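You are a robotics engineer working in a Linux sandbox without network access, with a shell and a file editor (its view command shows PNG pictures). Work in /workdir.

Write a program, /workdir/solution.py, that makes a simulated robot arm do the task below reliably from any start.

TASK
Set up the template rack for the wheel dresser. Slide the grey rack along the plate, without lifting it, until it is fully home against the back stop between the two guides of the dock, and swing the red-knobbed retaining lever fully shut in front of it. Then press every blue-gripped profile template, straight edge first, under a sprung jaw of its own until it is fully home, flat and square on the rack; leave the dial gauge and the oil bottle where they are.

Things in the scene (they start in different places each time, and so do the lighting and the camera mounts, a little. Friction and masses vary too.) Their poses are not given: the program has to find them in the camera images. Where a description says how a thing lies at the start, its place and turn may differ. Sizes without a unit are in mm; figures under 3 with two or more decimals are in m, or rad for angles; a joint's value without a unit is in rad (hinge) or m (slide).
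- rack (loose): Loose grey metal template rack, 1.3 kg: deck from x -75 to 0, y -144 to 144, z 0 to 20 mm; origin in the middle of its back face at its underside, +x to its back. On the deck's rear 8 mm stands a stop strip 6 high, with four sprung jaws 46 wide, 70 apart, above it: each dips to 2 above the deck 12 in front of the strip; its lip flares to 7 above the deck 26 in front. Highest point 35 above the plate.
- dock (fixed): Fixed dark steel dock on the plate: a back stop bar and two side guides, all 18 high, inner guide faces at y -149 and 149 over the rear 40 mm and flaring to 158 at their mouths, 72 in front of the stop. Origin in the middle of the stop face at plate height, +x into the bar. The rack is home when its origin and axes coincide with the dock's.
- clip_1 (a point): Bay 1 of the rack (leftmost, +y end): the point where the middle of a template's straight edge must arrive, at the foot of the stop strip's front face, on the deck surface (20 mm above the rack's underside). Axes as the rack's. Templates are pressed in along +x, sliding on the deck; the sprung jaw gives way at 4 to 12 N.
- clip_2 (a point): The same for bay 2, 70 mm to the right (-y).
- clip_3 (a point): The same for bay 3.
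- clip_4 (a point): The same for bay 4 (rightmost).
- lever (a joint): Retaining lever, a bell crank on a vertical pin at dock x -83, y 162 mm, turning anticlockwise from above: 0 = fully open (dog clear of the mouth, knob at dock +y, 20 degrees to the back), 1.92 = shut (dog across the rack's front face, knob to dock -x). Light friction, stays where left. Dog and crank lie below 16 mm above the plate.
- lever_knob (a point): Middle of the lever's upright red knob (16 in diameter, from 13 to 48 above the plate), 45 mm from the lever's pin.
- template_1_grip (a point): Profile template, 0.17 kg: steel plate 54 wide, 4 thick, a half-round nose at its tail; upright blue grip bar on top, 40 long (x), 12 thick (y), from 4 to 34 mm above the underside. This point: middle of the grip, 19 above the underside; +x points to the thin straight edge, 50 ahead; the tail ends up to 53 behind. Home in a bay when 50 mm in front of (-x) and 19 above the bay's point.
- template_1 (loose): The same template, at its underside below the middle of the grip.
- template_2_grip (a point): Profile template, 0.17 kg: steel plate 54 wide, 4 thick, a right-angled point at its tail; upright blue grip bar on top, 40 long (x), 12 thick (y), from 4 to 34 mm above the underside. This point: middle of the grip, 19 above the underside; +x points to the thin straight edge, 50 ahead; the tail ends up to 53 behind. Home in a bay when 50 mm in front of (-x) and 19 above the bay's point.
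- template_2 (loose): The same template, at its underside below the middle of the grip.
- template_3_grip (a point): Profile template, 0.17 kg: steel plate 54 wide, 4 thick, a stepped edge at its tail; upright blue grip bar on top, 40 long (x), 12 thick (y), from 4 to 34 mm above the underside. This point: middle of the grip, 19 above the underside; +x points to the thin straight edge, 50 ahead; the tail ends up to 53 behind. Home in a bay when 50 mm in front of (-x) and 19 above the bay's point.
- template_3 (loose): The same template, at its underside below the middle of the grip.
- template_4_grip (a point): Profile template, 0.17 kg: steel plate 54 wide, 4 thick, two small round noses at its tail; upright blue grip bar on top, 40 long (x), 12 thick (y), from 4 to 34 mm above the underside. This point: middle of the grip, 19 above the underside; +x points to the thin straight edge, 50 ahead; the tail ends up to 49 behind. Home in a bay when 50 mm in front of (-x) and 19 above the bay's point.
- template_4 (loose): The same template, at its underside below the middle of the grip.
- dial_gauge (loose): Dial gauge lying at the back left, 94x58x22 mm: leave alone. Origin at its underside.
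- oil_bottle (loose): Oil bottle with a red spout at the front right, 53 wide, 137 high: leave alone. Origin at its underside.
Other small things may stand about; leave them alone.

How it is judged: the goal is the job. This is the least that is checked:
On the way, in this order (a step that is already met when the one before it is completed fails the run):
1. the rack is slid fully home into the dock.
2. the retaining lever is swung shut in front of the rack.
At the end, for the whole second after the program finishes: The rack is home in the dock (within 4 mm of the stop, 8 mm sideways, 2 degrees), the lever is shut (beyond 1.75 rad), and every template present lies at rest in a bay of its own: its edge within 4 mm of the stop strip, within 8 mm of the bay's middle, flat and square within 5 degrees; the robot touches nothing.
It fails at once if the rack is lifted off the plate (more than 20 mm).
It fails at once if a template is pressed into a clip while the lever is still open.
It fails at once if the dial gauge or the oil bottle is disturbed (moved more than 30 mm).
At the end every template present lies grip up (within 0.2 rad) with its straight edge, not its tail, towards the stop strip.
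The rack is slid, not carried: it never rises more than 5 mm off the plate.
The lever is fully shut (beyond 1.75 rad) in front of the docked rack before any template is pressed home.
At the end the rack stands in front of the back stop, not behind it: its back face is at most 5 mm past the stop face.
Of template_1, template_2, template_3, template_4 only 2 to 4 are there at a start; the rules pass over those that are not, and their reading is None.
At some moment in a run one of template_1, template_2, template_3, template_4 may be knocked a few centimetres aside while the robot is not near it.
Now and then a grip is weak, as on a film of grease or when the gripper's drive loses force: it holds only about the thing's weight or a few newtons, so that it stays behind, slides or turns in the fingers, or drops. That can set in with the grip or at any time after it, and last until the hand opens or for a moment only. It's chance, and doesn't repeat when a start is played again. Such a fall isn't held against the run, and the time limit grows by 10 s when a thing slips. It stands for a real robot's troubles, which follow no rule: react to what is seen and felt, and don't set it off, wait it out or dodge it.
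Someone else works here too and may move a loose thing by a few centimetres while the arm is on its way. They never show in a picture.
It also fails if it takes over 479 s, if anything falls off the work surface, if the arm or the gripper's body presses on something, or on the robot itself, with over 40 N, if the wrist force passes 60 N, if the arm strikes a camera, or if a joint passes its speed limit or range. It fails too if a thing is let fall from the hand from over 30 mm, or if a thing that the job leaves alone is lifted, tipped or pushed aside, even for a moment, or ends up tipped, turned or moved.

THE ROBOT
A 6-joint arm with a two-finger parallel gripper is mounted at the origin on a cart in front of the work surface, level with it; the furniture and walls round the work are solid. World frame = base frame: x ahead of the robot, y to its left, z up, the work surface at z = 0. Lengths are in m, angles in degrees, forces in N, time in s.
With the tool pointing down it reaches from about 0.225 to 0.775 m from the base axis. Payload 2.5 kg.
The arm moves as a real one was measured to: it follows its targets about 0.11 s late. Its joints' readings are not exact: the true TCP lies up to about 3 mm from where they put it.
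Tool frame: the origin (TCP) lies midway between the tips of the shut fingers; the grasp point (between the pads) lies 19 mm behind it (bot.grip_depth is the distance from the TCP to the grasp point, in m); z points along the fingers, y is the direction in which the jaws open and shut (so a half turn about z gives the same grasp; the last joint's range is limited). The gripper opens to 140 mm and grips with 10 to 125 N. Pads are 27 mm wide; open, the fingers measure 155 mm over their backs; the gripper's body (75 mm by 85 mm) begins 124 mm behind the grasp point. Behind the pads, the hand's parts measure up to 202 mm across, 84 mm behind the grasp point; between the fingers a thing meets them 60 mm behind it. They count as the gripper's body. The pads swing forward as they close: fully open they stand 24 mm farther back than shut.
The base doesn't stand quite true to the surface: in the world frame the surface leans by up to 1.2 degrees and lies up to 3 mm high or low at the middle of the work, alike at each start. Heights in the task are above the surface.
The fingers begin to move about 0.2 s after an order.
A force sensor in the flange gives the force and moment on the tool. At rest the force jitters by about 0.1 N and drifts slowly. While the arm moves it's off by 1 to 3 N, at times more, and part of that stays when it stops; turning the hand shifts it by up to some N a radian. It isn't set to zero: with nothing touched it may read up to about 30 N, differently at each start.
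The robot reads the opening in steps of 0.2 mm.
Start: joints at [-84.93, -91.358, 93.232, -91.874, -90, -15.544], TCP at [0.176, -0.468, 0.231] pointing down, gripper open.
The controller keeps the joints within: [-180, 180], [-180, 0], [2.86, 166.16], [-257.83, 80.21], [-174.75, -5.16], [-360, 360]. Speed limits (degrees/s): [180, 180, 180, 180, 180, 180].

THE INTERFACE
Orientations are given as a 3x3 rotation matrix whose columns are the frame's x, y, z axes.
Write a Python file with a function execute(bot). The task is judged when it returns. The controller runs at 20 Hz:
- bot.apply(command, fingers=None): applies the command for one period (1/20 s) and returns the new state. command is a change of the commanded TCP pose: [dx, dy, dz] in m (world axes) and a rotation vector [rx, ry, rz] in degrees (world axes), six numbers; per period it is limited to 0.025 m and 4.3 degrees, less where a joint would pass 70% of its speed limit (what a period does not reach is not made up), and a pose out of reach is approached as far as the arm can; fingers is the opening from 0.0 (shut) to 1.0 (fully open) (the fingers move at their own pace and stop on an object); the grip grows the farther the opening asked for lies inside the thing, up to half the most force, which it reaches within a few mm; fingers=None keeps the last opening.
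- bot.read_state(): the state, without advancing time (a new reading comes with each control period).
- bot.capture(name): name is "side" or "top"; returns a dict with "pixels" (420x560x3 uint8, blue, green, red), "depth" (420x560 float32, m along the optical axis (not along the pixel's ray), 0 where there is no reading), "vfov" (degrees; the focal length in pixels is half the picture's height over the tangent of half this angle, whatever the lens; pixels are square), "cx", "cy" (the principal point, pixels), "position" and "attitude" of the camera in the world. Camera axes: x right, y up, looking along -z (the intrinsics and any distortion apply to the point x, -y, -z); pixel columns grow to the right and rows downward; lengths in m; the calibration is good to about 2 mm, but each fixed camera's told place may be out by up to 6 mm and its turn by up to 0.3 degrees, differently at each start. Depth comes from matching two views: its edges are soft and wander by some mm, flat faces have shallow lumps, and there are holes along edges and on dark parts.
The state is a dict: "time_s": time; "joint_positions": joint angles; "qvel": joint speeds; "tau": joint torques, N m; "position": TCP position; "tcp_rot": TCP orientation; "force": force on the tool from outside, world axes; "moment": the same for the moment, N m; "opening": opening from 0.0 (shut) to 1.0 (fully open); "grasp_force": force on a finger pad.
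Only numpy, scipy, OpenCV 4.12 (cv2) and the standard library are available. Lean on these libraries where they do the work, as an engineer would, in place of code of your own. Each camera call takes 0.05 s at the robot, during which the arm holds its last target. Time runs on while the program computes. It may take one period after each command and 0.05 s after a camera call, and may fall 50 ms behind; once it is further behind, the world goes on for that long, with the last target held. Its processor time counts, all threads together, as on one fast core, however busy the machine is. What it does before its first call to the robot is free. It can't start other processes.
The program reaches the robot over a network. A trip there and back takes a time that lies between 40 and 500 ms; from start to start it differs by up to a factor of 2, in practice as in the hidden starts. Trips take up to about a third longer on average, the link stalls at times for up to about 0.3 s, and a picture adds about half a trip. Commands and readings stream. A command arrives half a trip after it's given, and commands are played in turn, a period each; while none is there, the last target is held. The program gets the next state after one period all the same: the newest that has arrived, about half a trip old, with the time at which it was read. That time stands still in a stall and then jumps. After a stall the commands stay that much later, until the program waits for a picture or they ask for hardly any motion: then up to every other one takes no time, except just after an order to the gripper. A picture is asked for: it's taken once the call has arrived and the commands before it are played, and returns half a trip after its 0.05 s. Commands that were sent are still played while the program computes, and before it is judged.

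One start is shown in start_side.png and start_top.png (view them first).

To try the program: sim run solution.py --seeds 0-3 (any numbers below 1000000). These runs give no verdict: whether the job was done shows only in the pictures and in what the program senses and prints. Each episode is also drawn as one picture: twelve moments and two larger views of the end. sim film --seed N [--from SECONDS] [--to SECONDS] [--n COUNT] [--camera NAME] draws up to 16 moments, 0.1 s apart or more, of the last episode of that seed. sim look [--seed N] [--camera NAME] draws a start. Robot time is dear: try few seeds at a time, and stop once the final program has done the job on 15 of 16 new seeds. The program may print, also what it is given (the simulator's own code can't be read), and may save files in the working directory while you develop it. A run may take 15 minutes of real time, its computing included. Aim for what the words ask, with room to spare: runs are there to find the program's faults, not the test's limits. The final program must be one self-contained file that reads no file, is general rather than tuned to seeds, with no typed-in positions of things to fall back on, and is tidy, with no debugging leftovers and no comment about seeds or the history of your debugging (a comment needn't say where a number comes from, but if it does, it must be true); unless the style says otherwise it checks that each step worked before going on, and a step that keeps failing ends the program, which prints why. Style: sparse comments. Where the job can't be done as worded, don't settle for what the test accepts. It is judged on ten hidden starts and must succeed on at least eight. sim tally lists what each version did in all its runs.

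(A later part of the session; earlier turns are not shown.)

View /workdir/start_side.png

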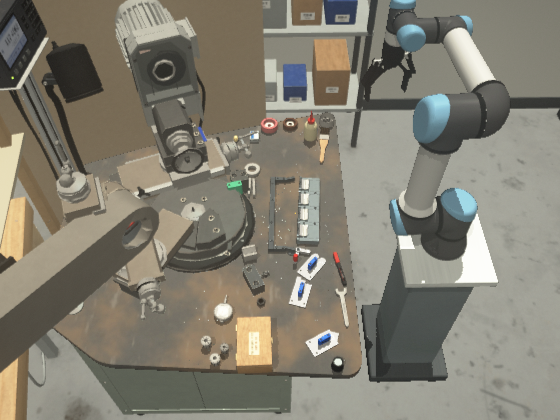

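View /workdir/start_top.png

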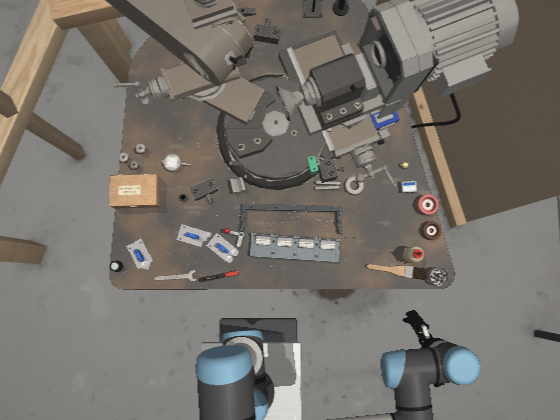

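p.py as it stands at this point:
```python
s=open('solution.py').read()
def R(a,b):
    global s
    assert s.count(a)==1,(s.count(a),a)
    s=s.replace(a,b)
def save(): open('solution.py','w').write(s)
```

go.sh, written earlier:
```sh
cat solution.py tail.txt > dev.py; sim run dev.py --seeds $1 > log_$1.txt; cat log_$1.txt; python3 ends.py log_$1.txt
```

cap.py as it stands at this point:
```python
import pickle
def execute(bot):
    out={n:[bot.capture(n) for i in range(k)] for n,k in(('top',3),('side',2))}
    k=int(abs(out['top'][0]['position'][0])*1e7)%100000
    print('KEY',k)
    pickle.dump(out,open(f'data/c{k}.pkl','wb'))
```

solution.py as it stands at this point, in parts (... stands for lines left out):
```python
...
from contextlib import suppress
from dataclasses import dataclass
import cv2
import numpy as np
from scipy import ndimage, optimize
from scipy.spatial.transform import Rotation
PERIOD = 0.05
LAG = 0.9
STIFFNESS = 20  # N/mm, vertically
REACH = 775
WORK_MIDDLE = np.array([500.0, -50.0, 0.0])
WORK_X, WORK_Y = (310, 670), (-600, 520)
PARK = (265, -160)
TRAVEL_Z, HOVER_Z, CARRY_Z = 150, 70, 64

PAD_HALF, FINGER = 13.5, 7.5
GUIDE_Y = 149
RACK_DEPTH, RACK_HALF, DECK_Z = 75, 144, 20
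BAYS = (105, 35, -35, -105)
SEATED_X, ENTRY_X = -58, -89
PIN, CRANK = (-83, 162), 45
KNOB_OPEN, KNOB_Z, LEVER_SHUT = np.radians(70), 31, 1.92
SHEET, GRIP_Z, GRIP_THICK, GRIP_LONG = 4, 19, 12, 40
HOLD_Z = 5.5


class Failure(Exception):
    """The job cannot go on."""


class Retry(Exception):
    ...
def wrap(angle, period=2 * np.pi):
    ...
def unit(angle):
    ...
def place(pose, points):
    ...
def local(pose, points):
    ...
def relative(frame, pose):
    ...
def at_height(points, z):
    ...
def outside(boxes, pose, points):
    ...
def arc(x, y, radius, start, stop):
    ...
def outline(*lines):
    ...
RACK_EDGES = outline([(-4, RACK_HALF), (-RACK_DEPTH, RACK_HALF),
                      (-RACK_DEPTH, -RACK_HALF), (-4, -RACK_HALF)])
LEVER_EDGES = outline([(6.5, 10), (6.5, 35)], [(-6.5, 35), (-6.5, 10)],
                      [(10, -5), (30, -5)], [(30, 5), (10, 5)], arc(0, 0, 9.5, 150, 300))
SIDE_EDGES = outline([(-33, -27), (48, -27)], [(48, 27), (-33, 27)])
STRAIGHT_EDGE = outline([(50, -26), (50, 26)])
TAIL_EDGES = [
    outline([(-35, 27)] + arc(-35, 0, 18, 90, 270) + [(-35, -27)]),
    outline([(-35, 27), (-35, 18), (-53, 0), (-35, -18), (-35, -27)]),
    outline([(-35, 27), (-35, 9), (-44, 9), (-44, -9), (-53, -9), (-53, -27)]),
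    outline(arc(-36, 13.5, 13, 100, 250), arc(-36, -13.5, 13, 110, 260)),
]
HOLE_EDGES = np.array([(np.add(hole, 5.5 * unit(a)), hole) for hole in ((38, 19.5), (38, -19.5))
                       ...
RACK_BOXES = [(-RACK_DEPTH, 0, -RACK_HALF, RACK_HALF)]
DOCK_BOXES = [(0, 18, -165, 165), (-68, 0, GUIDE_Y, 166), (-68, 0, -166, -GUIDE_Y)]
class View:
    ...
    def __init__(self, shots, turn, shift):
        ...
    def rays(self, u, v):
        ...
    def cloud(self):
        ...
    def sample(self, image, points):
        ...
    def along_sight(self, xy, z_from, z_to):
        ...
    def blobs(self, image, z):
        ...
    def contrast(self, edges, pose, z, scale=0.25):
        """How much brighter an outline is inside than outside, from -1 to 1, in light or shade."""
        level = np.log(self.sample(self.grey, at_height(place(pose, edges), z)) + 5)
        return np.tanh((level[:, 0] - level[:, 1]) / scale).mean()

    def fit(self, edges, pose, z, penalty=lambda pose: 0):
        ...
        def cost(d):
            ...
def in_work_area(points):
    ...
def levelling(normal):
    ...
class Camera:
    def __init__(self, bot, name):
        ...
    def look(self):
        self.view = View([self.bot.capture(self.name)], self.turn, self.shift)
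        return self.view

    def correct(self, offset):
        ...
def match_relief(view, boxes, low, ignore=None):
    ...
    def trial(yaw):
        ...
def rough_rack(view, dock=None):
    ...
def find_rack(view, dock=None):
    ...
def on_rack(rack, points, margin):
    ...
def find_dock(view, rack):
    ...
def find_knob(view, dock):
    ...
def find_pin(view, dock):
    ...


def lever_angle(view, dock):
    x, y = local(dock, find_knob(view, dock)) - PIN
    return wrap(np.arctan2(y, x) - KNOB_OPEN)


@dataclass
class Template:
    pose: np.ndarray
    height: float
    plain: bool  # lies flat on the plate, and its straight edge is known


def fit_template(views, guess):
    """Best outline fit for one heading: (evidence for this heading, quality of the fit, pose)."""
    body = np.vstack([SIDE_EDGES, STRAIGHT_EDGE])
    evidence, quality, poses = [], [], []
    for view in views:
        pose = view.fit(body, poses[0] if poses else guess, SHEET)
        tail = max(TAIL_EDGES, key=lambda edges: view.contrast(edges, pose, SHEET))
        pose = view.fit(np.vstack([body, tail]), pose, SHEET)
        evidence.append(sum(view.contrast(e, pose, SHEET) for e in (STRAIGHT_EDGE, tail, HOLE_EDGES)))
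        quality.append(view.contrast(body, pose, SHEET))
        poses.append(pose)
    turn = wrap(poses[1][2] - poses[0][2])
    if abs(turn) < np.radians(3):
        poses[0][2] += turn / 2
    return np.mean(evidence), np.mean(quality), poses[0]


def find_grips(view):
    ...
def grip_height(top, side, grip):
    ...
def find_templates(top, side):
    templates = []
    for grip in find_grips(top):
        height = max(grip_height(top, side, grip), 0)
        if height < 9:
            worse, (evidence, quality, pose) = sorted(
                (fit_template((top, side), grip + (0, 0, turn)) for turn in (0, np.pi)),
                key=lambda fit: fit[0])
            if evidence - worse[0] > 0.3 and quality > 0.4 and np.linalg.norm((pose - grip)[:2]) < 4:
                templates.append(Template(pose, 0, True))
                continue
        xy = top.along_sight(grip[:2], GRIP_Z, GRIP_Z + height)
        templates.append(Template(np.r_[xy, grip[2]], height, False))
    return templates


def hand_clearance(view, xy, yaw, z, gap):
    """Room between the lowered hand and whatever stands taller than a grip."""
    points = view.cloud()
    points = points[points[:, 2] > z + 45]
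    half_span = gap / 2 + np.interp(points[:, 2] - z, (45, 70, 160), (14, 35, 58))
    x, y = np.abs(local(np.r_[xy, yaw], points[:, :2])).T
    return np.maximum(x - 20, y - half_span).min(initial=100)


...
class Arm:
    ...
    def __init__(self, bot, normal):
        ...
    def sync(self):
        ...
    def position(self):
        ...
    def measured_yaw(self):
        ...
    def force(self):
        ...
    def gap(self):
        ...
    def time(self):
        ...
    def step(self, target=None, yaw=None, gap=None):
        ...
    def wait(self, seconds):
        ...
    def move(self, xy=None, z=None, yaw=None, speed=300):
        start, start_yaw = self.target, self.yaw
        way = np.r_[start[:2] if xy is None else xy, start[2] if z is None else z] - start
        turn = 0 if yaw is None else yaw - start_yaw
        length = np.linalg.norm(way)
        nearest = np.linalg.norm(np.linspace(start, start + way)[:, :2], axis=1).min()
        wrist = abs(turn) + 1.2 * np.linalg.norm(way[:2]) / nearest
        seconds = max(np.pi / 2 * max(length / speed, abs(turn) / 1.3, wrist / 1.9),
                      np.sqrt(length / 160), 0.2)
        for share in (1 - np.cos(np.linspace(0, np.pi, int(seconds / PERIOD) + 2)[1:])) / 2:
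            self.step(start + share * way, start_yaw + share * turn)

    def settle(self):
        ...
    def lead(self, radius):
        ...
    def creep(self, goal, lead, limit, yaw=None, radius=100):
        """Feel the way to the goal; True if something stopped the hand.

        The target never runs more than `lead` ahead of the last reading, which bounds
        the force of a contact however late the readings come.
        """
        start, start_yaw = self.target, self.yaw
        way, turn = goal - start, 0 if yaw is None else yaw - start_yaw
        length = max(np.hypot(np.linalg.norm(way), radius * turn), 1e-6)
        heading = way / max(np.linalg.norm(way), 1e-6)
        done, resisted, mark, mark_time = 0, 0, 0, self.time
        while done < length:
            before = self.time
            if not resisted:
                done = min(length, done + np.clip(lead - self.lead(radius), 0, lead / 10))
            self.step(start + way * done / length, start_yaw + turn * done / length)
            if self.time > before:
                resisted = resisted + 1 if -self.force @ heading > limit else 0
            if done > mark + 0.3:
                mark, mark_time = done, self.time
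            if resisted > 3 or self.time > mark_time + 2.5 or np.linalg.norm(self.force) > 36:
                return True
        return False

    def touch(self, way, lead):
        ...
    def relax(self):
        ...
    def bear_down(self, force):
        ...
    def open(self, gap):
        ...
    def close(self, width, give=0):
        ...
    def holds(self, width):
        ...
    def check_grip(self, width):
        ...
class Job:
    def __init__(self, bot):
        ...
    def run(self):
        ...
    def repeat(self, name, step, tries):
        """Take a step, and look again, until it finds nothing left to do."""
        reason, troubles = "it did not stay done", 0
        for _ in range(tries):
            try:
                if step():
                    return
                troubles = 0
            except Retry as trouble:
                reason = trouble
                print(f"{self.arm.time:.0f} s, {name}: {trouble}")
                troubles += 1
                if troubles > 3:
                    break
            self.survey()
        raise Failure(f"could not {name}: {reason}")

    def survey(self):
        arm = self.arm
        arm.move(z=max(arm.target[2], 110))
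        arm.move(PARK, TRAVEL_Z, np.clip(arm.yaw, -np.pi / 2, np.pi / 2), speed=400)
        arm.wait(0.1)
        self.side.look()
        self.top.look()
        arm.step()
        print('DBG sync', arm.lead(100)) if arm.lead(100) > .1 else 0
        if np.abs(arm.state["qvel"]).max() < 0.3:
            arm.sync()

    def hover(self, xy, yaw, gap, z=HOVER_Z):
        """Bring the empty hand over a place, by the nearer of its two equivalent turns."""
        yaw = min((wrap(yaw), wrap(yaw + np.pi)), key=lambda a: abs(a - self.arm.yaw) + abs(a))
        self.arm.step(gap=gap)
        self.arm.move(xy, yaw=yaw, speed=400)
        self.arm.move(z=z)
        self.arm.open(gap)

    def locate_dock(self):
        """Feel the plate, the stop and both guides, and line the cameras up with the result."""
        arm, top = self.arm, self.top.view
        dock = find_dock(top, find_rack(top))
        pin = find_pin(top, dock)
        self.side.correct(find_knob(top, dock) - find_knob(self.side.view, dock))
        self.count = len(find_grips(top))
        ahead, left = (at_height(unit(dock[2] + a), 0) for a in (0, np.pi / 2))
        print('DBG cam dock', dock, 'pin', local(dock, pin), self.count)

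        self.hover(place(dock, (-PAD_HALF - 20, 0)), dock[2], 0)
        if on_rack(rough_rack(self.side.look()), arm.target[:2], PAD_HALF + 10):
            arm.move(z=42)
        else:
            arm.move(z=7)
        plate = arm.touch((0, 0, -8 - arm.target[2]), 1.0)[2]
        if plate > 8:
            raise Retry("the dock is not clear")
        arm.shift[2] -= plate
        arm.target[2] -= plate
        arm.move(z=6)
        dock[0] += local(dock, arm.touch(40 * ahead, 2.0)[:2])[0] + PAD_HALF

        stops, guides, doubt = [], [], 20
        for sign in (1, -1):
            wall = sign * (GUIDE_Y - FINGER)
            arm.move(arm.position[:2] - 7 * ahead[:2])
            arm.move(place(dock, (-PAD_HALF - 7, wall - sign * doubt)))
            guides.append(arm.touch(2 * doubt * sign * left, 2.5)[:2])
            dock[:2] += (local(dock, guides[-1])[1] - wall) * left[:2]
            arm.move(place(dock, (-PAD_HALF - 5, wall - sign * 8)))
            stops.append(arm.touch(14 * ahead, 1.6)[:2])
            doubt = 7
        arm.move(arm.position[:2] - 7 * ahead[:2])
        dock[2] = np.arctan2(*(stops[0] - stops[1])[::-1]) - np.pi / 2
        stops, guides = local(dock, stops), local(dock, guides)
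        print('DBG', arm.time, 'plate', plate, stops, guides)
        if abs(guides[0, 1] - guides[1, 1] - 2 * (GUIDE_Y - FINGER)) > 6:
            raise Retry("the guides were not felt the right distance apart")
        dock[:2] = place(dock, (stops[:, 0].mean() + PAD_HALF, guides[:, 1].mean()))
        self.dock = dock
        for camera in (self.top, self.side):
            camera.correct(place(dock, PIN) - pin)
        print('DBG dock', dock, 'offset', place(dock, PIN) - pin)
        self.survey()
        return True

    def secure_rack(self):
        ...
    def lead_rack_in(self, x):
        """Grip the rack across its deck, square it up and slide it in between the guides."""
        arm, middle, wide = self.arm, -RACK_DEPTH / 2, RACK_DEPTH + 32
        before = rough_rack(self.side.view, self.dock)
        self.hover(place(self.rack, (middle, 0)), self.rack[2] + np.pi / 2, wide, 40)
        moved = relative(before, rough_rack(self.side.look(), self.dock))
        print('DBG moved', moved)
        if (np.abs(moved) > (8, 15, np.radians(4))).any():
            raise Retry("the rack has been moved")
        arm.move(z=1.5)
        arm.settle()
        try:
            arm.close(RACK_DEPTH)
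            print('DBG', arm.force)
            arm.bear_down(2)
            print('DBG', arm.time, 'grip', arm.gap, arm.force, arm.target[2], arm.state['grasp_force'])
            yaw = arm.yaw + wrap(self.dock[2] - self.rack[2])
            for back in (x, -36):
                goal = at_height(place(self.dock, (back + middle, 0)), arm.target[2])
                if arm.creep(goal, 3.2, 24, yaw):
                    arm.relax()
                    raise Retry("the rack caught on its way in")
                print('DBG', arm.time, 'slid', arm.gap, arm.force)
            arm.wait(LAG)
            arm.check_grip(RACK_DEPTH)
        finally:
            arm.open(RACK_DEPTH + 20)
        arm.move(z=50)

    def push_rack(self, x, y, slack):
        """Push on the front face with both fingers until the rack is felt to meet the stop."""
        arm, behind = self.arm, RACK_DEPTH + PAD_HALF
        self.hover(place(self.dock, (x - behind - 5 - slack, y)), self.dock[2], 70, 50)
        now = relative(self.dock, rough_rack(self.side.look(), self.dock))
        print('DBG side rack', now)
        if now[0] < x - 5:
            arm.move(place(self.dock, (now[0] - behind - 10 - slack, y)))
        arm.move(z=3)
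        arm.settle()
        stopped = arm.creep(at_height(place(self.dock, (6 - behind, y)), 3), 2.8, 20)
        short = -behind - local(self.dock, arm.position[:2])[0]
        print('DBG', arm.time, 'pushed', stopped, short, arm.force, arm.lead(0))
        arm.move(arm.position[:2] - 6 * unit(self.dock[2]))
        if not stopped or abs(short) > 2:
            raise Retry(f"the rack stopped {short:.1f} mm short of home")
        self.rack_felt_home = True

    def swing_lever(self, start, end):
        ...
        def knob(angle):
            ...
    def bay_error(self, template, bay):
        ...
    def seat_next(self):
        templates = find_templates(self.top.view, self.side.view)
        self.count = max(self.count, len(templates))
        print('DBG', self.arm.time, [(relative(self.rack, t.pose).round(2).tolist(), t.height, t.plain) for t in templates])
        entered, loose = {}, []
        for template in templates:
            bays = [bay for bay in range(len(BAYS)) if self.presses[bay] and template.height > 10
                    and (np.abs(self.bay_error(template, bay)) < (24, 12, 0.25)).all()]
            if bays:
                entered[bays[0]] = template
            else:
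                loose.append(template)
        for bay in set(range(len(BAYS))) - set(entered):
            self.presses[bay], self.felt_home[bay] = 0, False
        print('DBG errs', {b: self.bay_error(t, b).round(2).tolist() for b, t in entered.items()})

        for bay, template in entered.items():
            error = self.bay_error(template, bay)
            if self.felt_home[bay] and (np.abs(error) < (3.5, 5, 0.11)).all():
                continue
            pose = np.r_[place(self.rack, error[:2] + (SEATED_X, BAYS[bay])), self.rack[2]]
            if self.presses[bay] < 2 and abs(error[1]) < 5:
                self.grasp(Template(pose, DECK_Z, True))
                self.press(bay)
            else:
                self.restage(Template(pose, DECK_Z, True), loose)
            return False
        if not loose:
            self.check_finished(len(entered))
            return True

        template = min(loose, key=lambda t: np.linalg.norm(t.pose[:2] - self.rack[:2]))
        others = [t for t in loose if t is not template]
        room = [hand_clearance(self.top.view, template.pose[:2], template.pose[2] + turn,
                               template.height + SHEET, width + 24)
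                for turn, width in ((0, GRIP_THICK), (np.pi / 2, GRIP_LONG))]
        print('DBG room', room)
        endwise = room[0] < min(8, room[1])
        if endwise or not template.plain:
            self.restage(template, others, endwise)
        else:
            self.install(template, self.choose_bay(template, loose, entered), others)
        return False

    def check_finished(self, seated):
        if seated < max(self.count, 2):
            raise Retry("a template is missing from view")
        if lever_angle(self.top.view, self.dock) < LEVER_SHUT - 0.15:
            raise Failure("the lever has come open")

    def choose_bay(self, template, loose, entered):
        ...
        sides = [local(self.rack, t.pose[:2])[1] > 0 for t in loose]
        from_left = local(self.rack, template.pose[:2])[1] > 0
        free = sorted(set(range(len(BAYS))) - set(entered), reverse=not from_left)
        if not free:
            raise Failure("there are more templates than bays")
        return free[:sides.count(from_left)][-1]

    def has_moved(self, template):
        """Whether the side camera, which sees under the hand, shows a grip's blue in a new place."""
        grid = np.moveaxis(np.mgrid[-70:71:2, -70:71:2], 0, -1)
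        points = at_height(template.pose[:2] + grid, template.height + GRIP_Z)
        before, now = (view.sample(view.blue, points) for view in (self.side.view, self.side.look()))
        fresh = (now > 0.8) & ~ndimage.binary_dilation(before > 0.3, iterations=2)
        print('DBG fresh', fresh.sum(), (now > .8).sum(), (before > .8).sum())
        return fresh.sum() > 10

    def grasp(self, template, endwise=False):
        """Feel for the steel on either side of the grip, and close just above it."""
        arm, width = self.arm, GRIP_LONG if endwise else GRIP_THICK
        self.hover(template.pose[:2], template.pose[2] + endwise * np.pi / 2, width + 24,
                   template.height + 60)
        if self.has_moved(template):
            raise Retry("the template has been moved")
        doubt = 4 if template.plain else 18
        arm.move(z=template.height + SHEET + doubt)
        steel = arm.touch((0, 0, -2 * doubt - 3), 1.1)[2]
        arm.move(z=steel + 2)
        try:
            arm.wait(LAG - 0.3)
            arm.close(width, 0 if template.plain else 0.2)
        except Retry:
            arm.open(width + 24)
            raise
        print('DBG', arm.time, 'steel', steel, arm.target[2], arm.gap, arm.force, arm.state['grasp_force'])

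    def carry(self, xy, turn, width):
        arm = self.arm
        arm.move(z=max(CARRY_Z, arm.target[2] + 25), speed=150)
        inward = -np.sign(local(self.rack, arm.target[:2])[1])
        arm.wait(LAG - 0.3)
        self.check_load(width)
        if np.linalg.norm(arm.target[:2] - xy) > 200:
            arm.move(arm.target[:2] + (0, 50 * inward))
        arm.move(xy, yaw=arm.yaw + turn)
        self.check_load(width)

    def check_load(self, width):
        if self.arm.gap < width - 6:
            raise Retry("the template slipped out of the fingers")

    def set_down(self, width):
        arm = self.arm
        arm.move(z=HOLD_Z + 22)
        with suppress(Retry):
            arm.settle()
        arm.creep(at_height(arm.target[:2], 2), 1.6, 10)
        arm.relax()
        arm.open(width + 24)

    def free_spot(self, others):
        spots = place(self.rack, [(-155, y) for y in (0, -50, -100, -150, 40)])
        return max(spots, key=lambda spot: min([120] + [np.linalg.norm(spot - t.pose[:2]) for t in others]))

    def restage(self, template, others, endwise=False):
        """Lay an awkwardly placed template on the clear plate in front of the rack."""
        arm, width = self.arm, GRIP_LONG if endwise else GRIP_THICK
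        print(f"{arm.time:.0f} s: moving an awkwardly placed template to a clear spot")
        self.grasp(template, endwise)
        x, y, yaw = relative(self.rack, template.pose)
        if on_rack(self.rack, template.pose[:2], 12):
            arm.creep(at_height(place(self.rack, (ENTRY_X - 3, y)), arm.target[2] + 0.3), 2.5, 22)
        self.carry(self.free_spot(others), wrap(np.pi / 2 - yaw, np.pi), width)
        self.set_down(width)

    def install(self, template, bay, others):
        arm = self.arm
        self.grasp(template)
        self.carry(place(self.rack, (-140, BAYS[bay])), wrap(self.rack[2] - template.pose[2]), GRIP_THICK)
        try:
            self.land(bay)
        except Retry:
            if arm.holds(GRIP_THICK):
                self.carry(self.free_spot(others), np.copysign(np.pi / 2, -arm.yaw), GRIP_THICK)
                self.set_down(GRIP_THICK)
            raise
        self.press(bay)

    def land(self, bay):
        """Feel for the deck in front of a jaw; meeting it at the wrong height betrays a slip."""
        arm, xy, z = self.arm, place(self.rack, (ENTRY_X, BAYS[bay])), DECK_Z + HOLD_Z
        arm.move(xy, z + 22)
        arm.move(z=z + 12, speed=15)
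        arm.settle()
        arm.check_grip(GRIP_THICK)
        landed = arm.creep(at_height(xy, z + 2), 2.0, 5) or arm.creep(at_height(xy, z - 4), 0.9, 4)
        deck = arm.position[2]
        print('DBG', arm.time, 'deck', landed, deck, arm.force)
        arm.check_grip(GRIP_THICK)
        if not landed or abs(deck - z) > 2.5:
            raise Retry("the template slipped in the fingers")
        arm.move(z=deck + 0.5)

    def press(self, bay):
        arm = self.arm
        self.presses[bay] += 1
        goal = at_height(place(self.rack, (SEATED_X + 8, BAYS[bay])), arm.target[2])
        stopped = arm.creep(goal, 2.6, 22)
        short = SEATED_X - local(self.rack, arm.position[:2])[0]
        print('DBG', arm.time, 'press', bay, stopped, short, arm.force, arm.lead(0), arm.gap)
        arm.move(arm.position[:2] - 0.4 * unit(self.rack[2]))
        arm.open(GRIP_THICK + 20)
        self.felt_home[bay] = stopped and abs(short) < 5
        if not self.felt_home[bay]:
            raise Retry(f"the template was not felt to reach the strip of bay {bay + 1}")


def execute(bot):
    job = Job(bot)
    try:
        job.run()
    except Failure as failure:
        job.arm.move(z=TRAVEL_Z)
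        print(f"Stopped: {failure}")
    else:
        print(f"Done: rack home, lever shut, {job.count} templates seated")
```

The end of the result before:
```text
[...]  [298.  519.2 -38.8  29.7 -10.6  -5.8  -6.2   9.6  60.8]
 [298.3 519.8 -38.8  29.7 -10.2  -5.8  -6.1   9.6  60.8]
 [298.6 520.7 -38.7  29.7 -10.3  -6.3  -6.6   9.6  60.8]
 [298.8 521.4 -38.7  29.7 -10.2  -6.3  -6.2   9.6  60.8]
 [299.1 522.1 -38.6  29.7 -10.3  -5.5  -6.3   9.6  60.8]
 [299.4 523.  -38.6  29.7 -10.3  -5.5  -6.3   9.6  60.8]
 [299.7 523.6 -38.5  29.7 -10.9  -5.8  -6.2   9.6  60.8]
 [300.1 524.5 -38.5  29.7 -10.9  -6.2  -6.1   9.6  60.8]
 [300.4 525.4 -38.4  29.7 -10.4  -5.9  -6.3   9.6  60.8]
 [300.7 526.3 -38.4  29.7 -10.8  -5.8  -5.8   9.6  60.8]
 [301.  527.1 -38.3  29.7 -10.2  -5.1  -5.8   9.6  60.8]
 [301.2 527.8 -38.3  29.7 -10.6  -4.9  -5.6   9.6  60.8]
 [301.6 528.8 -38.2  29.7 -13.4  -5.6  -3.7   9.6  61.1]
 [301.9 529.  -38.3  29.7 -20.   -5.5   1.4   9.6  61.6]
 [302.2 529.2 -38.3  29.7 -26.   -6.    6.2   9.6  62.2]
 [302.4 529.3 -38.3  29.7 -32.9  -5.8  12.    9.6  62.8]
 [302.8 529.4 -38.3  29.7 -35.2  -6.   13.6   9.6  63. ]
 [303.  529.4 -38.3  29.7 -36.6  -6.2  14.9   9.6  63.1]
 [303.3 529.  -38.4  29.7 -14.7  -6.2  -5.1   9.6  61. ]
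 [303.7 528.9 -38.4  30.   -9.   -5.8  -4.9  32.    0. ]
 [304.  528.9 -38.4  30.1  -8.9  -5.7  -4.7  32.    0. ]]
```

```bash
cd /workdir; cat > p2.py <<'E'
from p import *
import p
R('''        self.view = View([self.bot.capture(self.name)], self.turn, self.shift)
        return self.view
''','''        return View([self.bot.capture(self.name)], self.turn, self.shift)
''')
R('''        self.side.look()
        self.top.look()
''','''        for camera in (self.side, self.top):
            camera.view = camera.look()
''')
R("arm.move(z=max(arm.target[2], 110))","arm.move(z=max(arm.target[2], 90))")
R('''        self.arm.step(gap=gap)
        self.arm.move(xy, yaw=yaw, speed=400)
        self.arm.move(z=z)
''','''        self.arm.move(z=max(self.arm.target[2], z, CARRY_Z))
        self.arm.step(gap=gap)
        far = np.linalg.norm(xy - self.arm.target[:2]) > 120
        self.arm.move(xy, TRAVEL_Z if far else None, yaw, speed=400)
        self.arm.move(z=z)
''')
R("TRAVEL_Z, HOVER_Z, CARRY_Z = 150, 70, 64","TRAVEL_Z, HOVER_Z, CARRY_Z = 125, 70, 66")
R("        arm.move(z=50)\n","")
R("HOLD_Z = 5.5","HOLD_Z = 7")
R("troubles > 3","troubles > 6")
R('''        start, start_yaw = self.target, self.yaw
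        way = np.r_[start[:2] if xy is None else xy, start[2] if z is None else z] - start
        turn = 0 if yaw is None else yaw - start_yaw
        length = np.linalg.norm(way)
''','''        start, start_yaw = self.target, self.yaw
        way = np.r_[start[:2] if xy is None else xy, start[2] if z is None else z] - start
        turn = 0 if yaw is None else yaw - start_yaw
        length = np.linalg.norm(way)
        if not length and not turn:
            return
''')
R('''        if now[0] < x - 5:
            arm.move(place(self.dock, (now[0] - behind - 10 - slack, y)))
        arm.move(z=3)
        arm.settle()
''','''        if now[0] < x - 7:
            raise Retry("the rack has been moved")
        arm.move(z=3)
        arm.settle()
        if slack < 2 and x < -10:
            arm.move(place(self.dock, (-behind - 7, y)), speed=20)
''')
R("(x - behind - 5 - slack, y)","(x - behind - 9 - slack, y)")
R('''        level = np.log(self.sample(self.grey, at_height(place(pose, edges), z)) + 5)
        return np.tanh((level[:, 0] - level[:, 1]) / scale).mean()
''','''        return self.contrast_at(at_height(place(pose, edges), z), scale)

    def contrast_at(self, pairs, scale):
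        level = np.log(self.sample(self.grey, pairs) + 5)
        return np.tanh((level[..., 0] - level[..., 1]) / scale).mean(-1)
''')
R("    plain: bool  # lies flat on the plate, and its straight edge is known\n","""    edges: np.ndarray = None  # known only if it lies flat on the plate and its heading is sure

    @property
    def plain(self):
        return self.edges is not None
""")
R("@dataclass","@dataclass(eq=False)")
R("quality of the fit, pose)","quality, pose, edges)")
R("    evidence, quality, poses = [], [], []","    evidence, quality, poses, shapes = [], [], [], []")
R("        pose = view.fit(np.vstack([body, tail]), pose, SHEET)\n","        shapes.append(np.vstack([body, tail]))\n        pose = view.fit(shapes[-1], pose, SHEET)\n")
R("np.mean(quality), poses[0]","np.mean(quality), poses[0], shapes[0]")
R("(evidence, quality, pose) =","(evidence, quality, pose, edges) =")
R("Template(pose, 0, True)","Template(pose, 0, edges)")
R('''def hand_clearance(''','''def find_sag(view, edges, pose, z):
    """How far the front half of a held template hangs below height z; None if it cannot be seen."""
    trials = np.mgrid[-6:7:2, -6:25, -0.24:0.25:0.03].reshape(3, -1)
    ahead, sag, pitch = trials[..., None, None]
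    xy = place(pose, edges) + ahead[..., None] * unit(pose[2])
    heights = z + SHEET / 2 - sag - pitch * edges[..., 0]
    scores = view.contrast_at(np.concatenate([xy, heights[..., None]], -1), 0.4)
    _, sag, pitch = trials[:, scores.argmax()]
    print('DBG sag', trials[:, scores.argmax()], scores.max())
    return sag + max(15 * pitch, 50 * pitch) if scores.max() > 0.3 else None


def hand_clearance(''')
R('''(np.abs(error) < (3.5, 5, 0.11)).all():''','''(np.abs(error) < (3, 5, 0.11)).all() and template.height < DECK_Z + 7:''')
R("self.grasp(Template(pose, DECK_Z, True))\n                self.press(bay)","self.grasp(Template(pose, DECK_Z), doubt=5)\n                self.press(bay, loose)")
R("self.restage(Template(pose, DECK_Z, True), loose)","self.restage(template, loose)")
a=p.s.index("        template = min(loose"); b=p.s.index("    def check_finished")
p.s=p.s[:a]+'''        loose.sort(key=lambda t: (t.plain, np.linalg.norm(t.pose[:2] - self.rack[:2])))
        for i, template in enumerate(loose):
            endwise = self.needs_end_grip(template)
            if endwise or not template.plain:
                self.restage(template, loose[i + 1:], endwise)
                break
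            bay = self.choose_bay(template, loose[i:], entered)
            self.install(template, bay, loose[i + 1:])
            entered[bay] = template
        return False

    def needs_end_grip(self, template):
        across, along = (hand_clearance(self.top.view, template.pose[:2], template.pose[2] + turn,
                                        template.height + HOLD_Z, width + SPARE_GAP)
                         for turn, width in ((0, GRIP_THICK), (np.pi / 2, GRIP_LONG)))
        print('DBG room', round(across), round(along))
        return across < min(8, along)

'''+p.s[b:]
a=p.s.index("    def has_moved("); b=p.s.index("def execute(")
p.s=p.s[:a]+'''    def has_moved(self, template):
        """Whether the side camera, which sees under the hand, shows a grip's blue in a new place."""
        grid = np.moveaxis(np.mgrid[-90:91:2, -90:91:2], 0, -1) + template.pose[:2]
        points = at_height(grid, template.height + GRIP_Z)
        before, now = (view.sample(view.blue, points) for view in (self.side.view, self.side.look()))
        fresh = (now > 0.8) & ~ndimage.binary_dilation(before > 0.3, iterations=2)
        print('DBG fresh', fresh.sum(), (now > .8).sum(), (before > .8).sum())
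        return fresh.sum() > 6

    def grasp(self, template, endwise=False, doubt=14):
        """Close just above the steel, feeling for it if its height is in doubt."""
        arm, width = self.arm, GRIP_LONG if endwise else GRIP_THICK
        self.hover(template.pose[:2], template.pose[2] + endwise * np.pi / 2, width + SPARE_GAP,
                   template.height + 55)
        if self.has_moved(template):
            raise Retry("the template has been moved")
        if template.plain:
            arm.move(z=HOLD_Z, speed=100)
        else:
            arm.move(z=template.height + SHEET + doubt)
            arm.move(z=arm.touch((0, 0, -doubt - 14), 1.5)[2] + 2)
            arm.wait(LAG - 0.3)
        try:
            arm.close(width, 0 if template.plain else 0.2)
        except Retry:
            arm.open(width + SPARE_GAP)
            raise
        print('DBG', arm.time, 'grasp', arm.target[2], arm.gap, arm.force, arm.lead(0))

    def carry(self, xy, turn, width):
        arm = self.arm
        arm.move(z=max(CARRY_Z, min(arm.target[2] + 25, 80)), speed=150)
        if np.linalg.norm(arm.target[:2] - xy) > 200:
            arm.move(arm.target[:2] + (0, np.copysign(50, xy[1] - arm.target[1])))
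        self.check_load(width)
        arm.move(xy, CARRY_Z, arm.yaw + turn)
        self.check_load(width)

    def check_load(self, width):
        if self.arm.gap < width - 6:
            raise Retry("the template slipped out of the fingers")

    def lay_aside(self, yaw, width, others):
        """Put the held template, now at this yaw, on the clear plate in front of the rack."""
        arm = self.arm
        if on_rack(self.rack, arm.target[:2], 10):
            y = local(self.rack, arm.target[:2])[1]
            arm.creep(at_height(place(self.rack, (ENTRY_X - 3, y)), arm.target[2]), 3, 22)
        spots = place(self.rack, [(-155, y) for y in (0, -50, -100, -150, 40)])
        spot = max(spots, key=lambda xy: min([120] + [np.linalg.norm(xy - t.pose[:2]) for t in others]))
        self.carry(spot, wrap(self.rack[2] + np.pi / 2 - yaw, np.pi), width)
        arm.move(z=HOLD_Z + 20)
        with suppress(Retry):
            arm.settle()
        arm.creep(at_height(spot, 2), 1.9, 8)
        arm.relax()
        arm.open(width + SPARE_GAP)

    def restage(self, template, others, endwise=False):
        print(f"{self.arm.time:.0f} s: moving an awkwardly placed template to a clear spot")
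        self.grasp(template, endwise)
        self.lay_aside(template.pose[2], GRIP_LONG if endwise else GRIP_THICK, others)

    def install(self, template, bay, others):
        """Carry a template to its bay, feel for the deck in front of the jaw, and press it in."""
        arm, level = self.arm, DECK_Z + HOLD_Z
        waiting, entry, nearly = place(self.rack, [(x, BAYS[bay]) for x in (-140, ENTRY_X, SEATED_X - 5)])
        self.grasp(template)
        self.carry(waiting, wrap(self.rack[2] - template.pose[2]), GRIP_THICK)
        arm.wait(0.2)
        sag = find_sag(self.side.look(), template.edges, np.r_[waiting, self.rack[2]], CARRY_Z - HOLD_Z)
        arm.step()
        self.check_load(GRIP_THICK)
        if sag is not None and sag > MAX_SAG + 3:
            self.lay_aside(self.rack[2], GRIP_THICK, others)
            raise Retry("the template was seen to hang too low in the fingers")
        arm.move(entry, level + 26)
        arm.move(z=level + (22 if sag is None else max(sag, 0) + 4))
        with suppress(Retry):
            arm.settle()
        landed = arm.creep(at_height(entry, level - 4), 1.4, 4)
        deck = arm.position[2]
        print('DBG', arm.time, 'deck', landed, deck - level, 'seen', sag, arm.force)
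        self.check_load(GRIP_THICK)
        if not landed or not -2.5 < deck - level < MAX_SAG:
            self.lay_aside(self.rack[2], GRIP_THICK, others)
            raise Retry("the template met the deck at the wrong height")
        arm.move(z=deck + 0.5)
        if abs(deck - level) < 2 and sag is not None and abs(sag) < 5:
            arm.move(nearly, speed=30)
        self.press(bay, others)

    def press(self, bay, others):
        arm = self.arm
        self.presses[bay] += 1
        goal = at_height(place(self.rack, (SEATED_X + 8, BAYS[bay])), arm.target[2])
        stopped = arm.creep(goal, 2.4, 18)
        short = SEATED_X - local(self.rack, arm.position[:2])[0]
        print('DBG', arm.time, 'press', bay, stopped, short, arm.force, arm.lead(0), arm.gap)
        arm.move(arm.position[:2] - 0.4 * unit(self.rack[2]))
        if short > 18:
            self.lay_aside(self.rack[2], GRIP_THICK, others)
        arm.open(GRIP_THICK + SPARE_GAP)
        self.felt_home[bay] = stopped and abs(short) < 5
        if not self.felt_home[bay]:
            raise Retry(f"the template was not felt to reach the strip of bay {bay + 1}")


'''+p.s[b:]
R("HOLD_Z = 7","HOLD_Z, SPARE_GAP, MAX_SAG = 7, 24, 8")
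R('''            if done > mark + 0.3:
                mark, mark_time = done, self.time''','''            if done > mark + 0.3 or self.lead(radius) > lead + 1:
                mark, mark_time = done, self.time''') if 0 else 0
save()
E
python3 p2.py; python3 - <<'E'
s=open('tail.txt').read()
s=s.replace("import pickle","import pickle,time\n    T0=time.time();wall=[]").replace("c = bot.capture(n);","t=time.time();c = bot.capture(n);wall.append((round(bot.read_state()['time_s']),round(t-T0),round(time.time()-t,1)));").replace("print('KEY',k)","print('KEY',k,'wall',wall[::-5][::-1])")
open('tail.txt','w').write(s)
E
python3 e2.py | grep -c True; python3 -m pyflakes solution.py; time bash go.sh 1-2
```

View /workdir/a.png

```text
69
seed 1: ran (239.52 s, 3.93 s of it while the program computed)
  peaks (forces smoothed over 0.04 s; joint_speed as a share of its limit): {'wrist_N': 32.1, 'joint_speed': 0.56}; upsets: ['template_3 knocked at 39.6 s']
  printed:
    DBG cam dock [581.   -59.     0.06] pin [-82.23 160.39] 4
    DBG 49.9 plate 4.08141955912141 [[ -13.5   134.99]
     [ -13.5  -133.5 ]] [[ -20.27  142.99]
     [ -20.72 -141.47]]
    DBG dock [588.03 -69.2    0.06] offset [ 5.92 -8.79]
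    DBG 54.0417 rack -92.30064872372414 -28.876433936752292 -1.4843994011464408 lever 0.14361405956804596
    DBG moved [ 0.31 10.   -0.  ]
    DBG [-3.81  1.43 13.25]
    DBG 64.075 grip 72.20999999999998 [ 1.55 -0.98 -0.46] 2.0863969968785936 63.80474178440636
    DBG 71.4917 slid 72.20999999999998 [ 1.05 -3.19 -1.7 ]
    DBG 87.9917 slid 72.20999999999998 [-3.47 -0.15  3.35]
    DBG side rack [-35.2  -1.6   0. ]
    DBG 102.4833 pushed True -0.20761181846820875 [-22.19  -1.51  12.87] 2.733470567095926
    DBG 106.6167 rack 0.4119684398755166 -0.5314079340472067 -0.013537031096069813 lever 0.1436450349979821
    DBG 124.5417 lever 2.03601048317525 [-1.45  7.36 -0.85] 20.086
    DBG 130.6917 rack 0.6049328063245285 -0.7029935363470944 -0.2170167138794105 lever 1.914631538049262
    DBG 130.6917 [([-40.03, 326.44, -1.99], 0, True), ([-102.62, -338.55, 1.2], 0, True), ([-98.42, 455.34, -1.87], 0, True), ([-163.31, 305.33, -1.36], 0, True)]
    DBG errs {}
    DBG room 51 29
    DBG fresh 0 104 111
    DBG 138.0083 grasp 7.0 9.461999999999998 [0.64 0.92 2.79] 0.3246879908704797
    DBG sag [ 0.    4.   -0.06] 0.51140934
    DBG 149.15 deck True 0.5598353558234592 seen 3.1 [-2.3   0.28  9.15]
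    DBG 155.0417 press 2 True -1.24869102507013 [-19.85   0.01  13.8 ] 2.2923800025464063 9.461999999999998
    DBG room 100 100
    DBG fresh 0 136 137
    DBG 163.2917 grasp 7.0 9.461999999999998 [1.75 8.06 4.91] 0.32418657199409845
    DBG sag [-2.  4.  0.] 0.5216625
    DBG 174.7833 deck True 0.3168616260178254 seen 4.0 [-2.65  1.21  8.8 ]
    DBG 180.875 press 1 True -1.1647852512157044 [-22.15  -0.5   15.63] 2.2534567605730604 9.461999999999998
    DBG room 67 24
    DBG fresh 0 136 137
    DBG 189.4583 grasp 7.0 9.461999999999998 [6.49 9.15 3.1 ] 0.2916444673611431
    DBG sag [0.   0.   0.03] 0.4287531
    DBG 199.2833 deck True -0.2697302802243584 seen 1.5000000000000013 [-0.63  0.88  6.76]
    DBG 205.1333 press 3 True -1.1623909730460227 [-20.72   1.02  13.27] 2.336048616190527 9.461999999999998
    DBG room 76 91
    DBG fresh 0 91 91
    DBG 213.8083 grasp 7.0 9.461999999999998 [-7.05  4.55  4.76] 0.32026342197118407
    DBG sag [-2.    4.   -0.03] 0.6114114
    DBG 225.3417 deck True 0.3753576625357411 seen 3.55 [-2.42  0.9   9.97]
    DBG 231.325 press 0 True -1.266303666748506 [-22.55  -1.57  18.21] 2.2489277528051237 9.461999999999998
    DBG 237.5083 [([-57.42, -104.46, 3.14], 19, True), ([-57.25, -34.28, 3.12], 20, True), ([-57.69, 35.5, -3.13], 20, True), ([-57.52, 105.53, 3.14], 20, True)]
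    DBG errs {3: [0.49, 0.6, -0.0], 2: [0.75, 0.72, -0.02], 1: [0.31, 0.5, 0.01], 0: [0.48, 0.53, -0.01]}
    Done: rack home, lever shut, 4 templates seated
    KEY 12043 wall [(4, 7, 1.7), (58, 111, 3.3), (131, 235, 3.0), (187, 336, 1.9), (237, 447, 3.9)]
seed 2: ran (253.99 s, 3.67 s of it while the program computed)
  peaks (forces smoothed over 0.04 s; joint_speed as a share of its limit): {'wrist_N': 55.96, 'joint_speed': 0.49}; upsets: ['template_1 was moved 19 mm at 25.2 s', 'template_4 knocked at 51.5 s']
  printed:
    DBG cam dock [593.   -91.    -0.04] pin [-80.15 162.35] 4
    DBG 48.3083 plate 3.985136875199248 [[ -13.63  134.99]
     [ -13.63 -133.73]] [[ -22.45  142.87]
     [ -18.55 -141.77]]
    DBG dock [589.23 -94.44  -0.06] offset [-4.35 -2.65]
    DBG 52.5917 rack -88.48585167810751 -13.829951043344522 -7.205513015956668 lever 0.08086660106500254
    DBG moved [1.04 6.24 0.01]
    DBG [-5.03  3.45 18.07]
    DBG 62.1333 grip 72.37599999999999 [ 1.66 -0.29 -0.02] 2.2058467791502148 63.93068163190037
    DBG 65.8417 slid 72.37599999999999 [-0.11 -2.18  0.02]
    DBG 81.4 slid 72.37599999999999 [-4.66 -0.39  1.01]
    DBG side rack [-32.38   1.59   0.03]
    DBG 96.425 pushed True -0.25999503071031427 [-25.47  -0.17  15.32] 2.656801189696305
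    DBG 100.7083 rack 0.1290998030665049 -0.11630055546088962 -0.04309953065589225 lever 0.08131329466627069
    DBG 118.675 lever 2.0236629150006546 [ 4.81 10.2  -1.46] 20.086
    DBG 124.7833 rack 0.2805057207761312 -0.26722605623841506 -0.17680228726771405 lever 1.9089441786246475
    DBG 124.7833 [([-41.52, 319.98, -0.04], 0, True), ([-24.31, -364.07, -0.03], 0, True), ([-110.56, 439.15, -2.76], 0, True), ([-191.4, 355.24, -0.16], 0, True)]
    DBG errs {}
    DBG room 35 26
    DBG fresh 0 83 182
    DBG 133.0833 grasp 7.0 9.628 [3.34 0.96 4.67] 0.6808229153836501
    DBG sag [-2.    3.    0.12] 0.7051484
    DBG 143.975 deck True 6.019865036842333 seen 9.0 [-2.    0.3   6.72]
    DBG 158.125 press 2 True -2.6631638907925748 [-22.3    3.14  15.87] 2.187744747860114 9.461999999999998
    DBG room 54 33
    DBG fresh 0 264 288
    DBG 165.9333 grasp 7.0 9.628 [-0.57  0.67  4.24] 0.2741956958940445
    DBG sag [2. 0. 0.] 0.71654266
    DBG 173.525 deck True 5.861780111067333 seen 0.0 [-7.14  3.55 27.4 ]
    DBG 184.4917 press 3 True -0.3685158837886817 [-23.14   3.02  23.08] 2.2508934471523547 8.798
    DBG room 100 100
    DBG fresh 0 206 296
    DBG 192.9167 grasp 7.0 9.461999999999998 [-0.35 -0.11  5.87] 0.33235630980044795
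    DBG sag [0. 4. 0.] 0.6690916
    DBG 204.5167 deck True 0.7233276906147168 seen 4.0 [-2.57  1.55  8.19]
    DBG 210.4083 press 1 True -0.727685222217282 [-21.16   1.76  14.22] 2.3111617588383853 9.461999999999998
    DBG room 52 27
    DBG fresh 0 67 283
    DBG 218.15 grasp 7.0 9.461999999999998 [-1.34  0.78  4.04] 0.3055466938516716
    DBG sag [0.   4.   0.03] 0.6834942
    DBG 232.3417 deck True 1.0195212197942567 seen 5.500000000000002 [-1.9   0.4   7.32]
    DBG 246.0083 press 0 True -0.04513190343981677 [-20.11   1.42  15.54] 2.3540463495827133 9.461999999999998
    DBG 252.125 [([-58.79, 104.64, -3.11], 19, True), ([-57.22, 34.59, 3.14], 18, True), ([-58.78, -35.31, 3.08], 18, True), ([-58.42, -105.68, 3.11], 18, True)]
    DBG errs {0: [-0.89, -0.42, 0.03], 1: [0.58, -0.46, -0.01], 2: [-0.98, -0.28, -0.06], 3: [-0.62, -0.57, -0.03]}
    Done: rack home, lever shut, 4 templates seated
    KEY 76094 wall [(4, 45, 1.9), (57, 131, 3.5), (125, 269, 2.6), (190, 399, 3.4), (252, 543, 2.5)]
seed 1 drawn, picture: /workdir/pics/film_33_1.png
seed 2 drawn, picture: /workdir/pics/film_33_2.png
2 run

real	9m25.032s
user	0m0.871s
sys	0m1.854s
```

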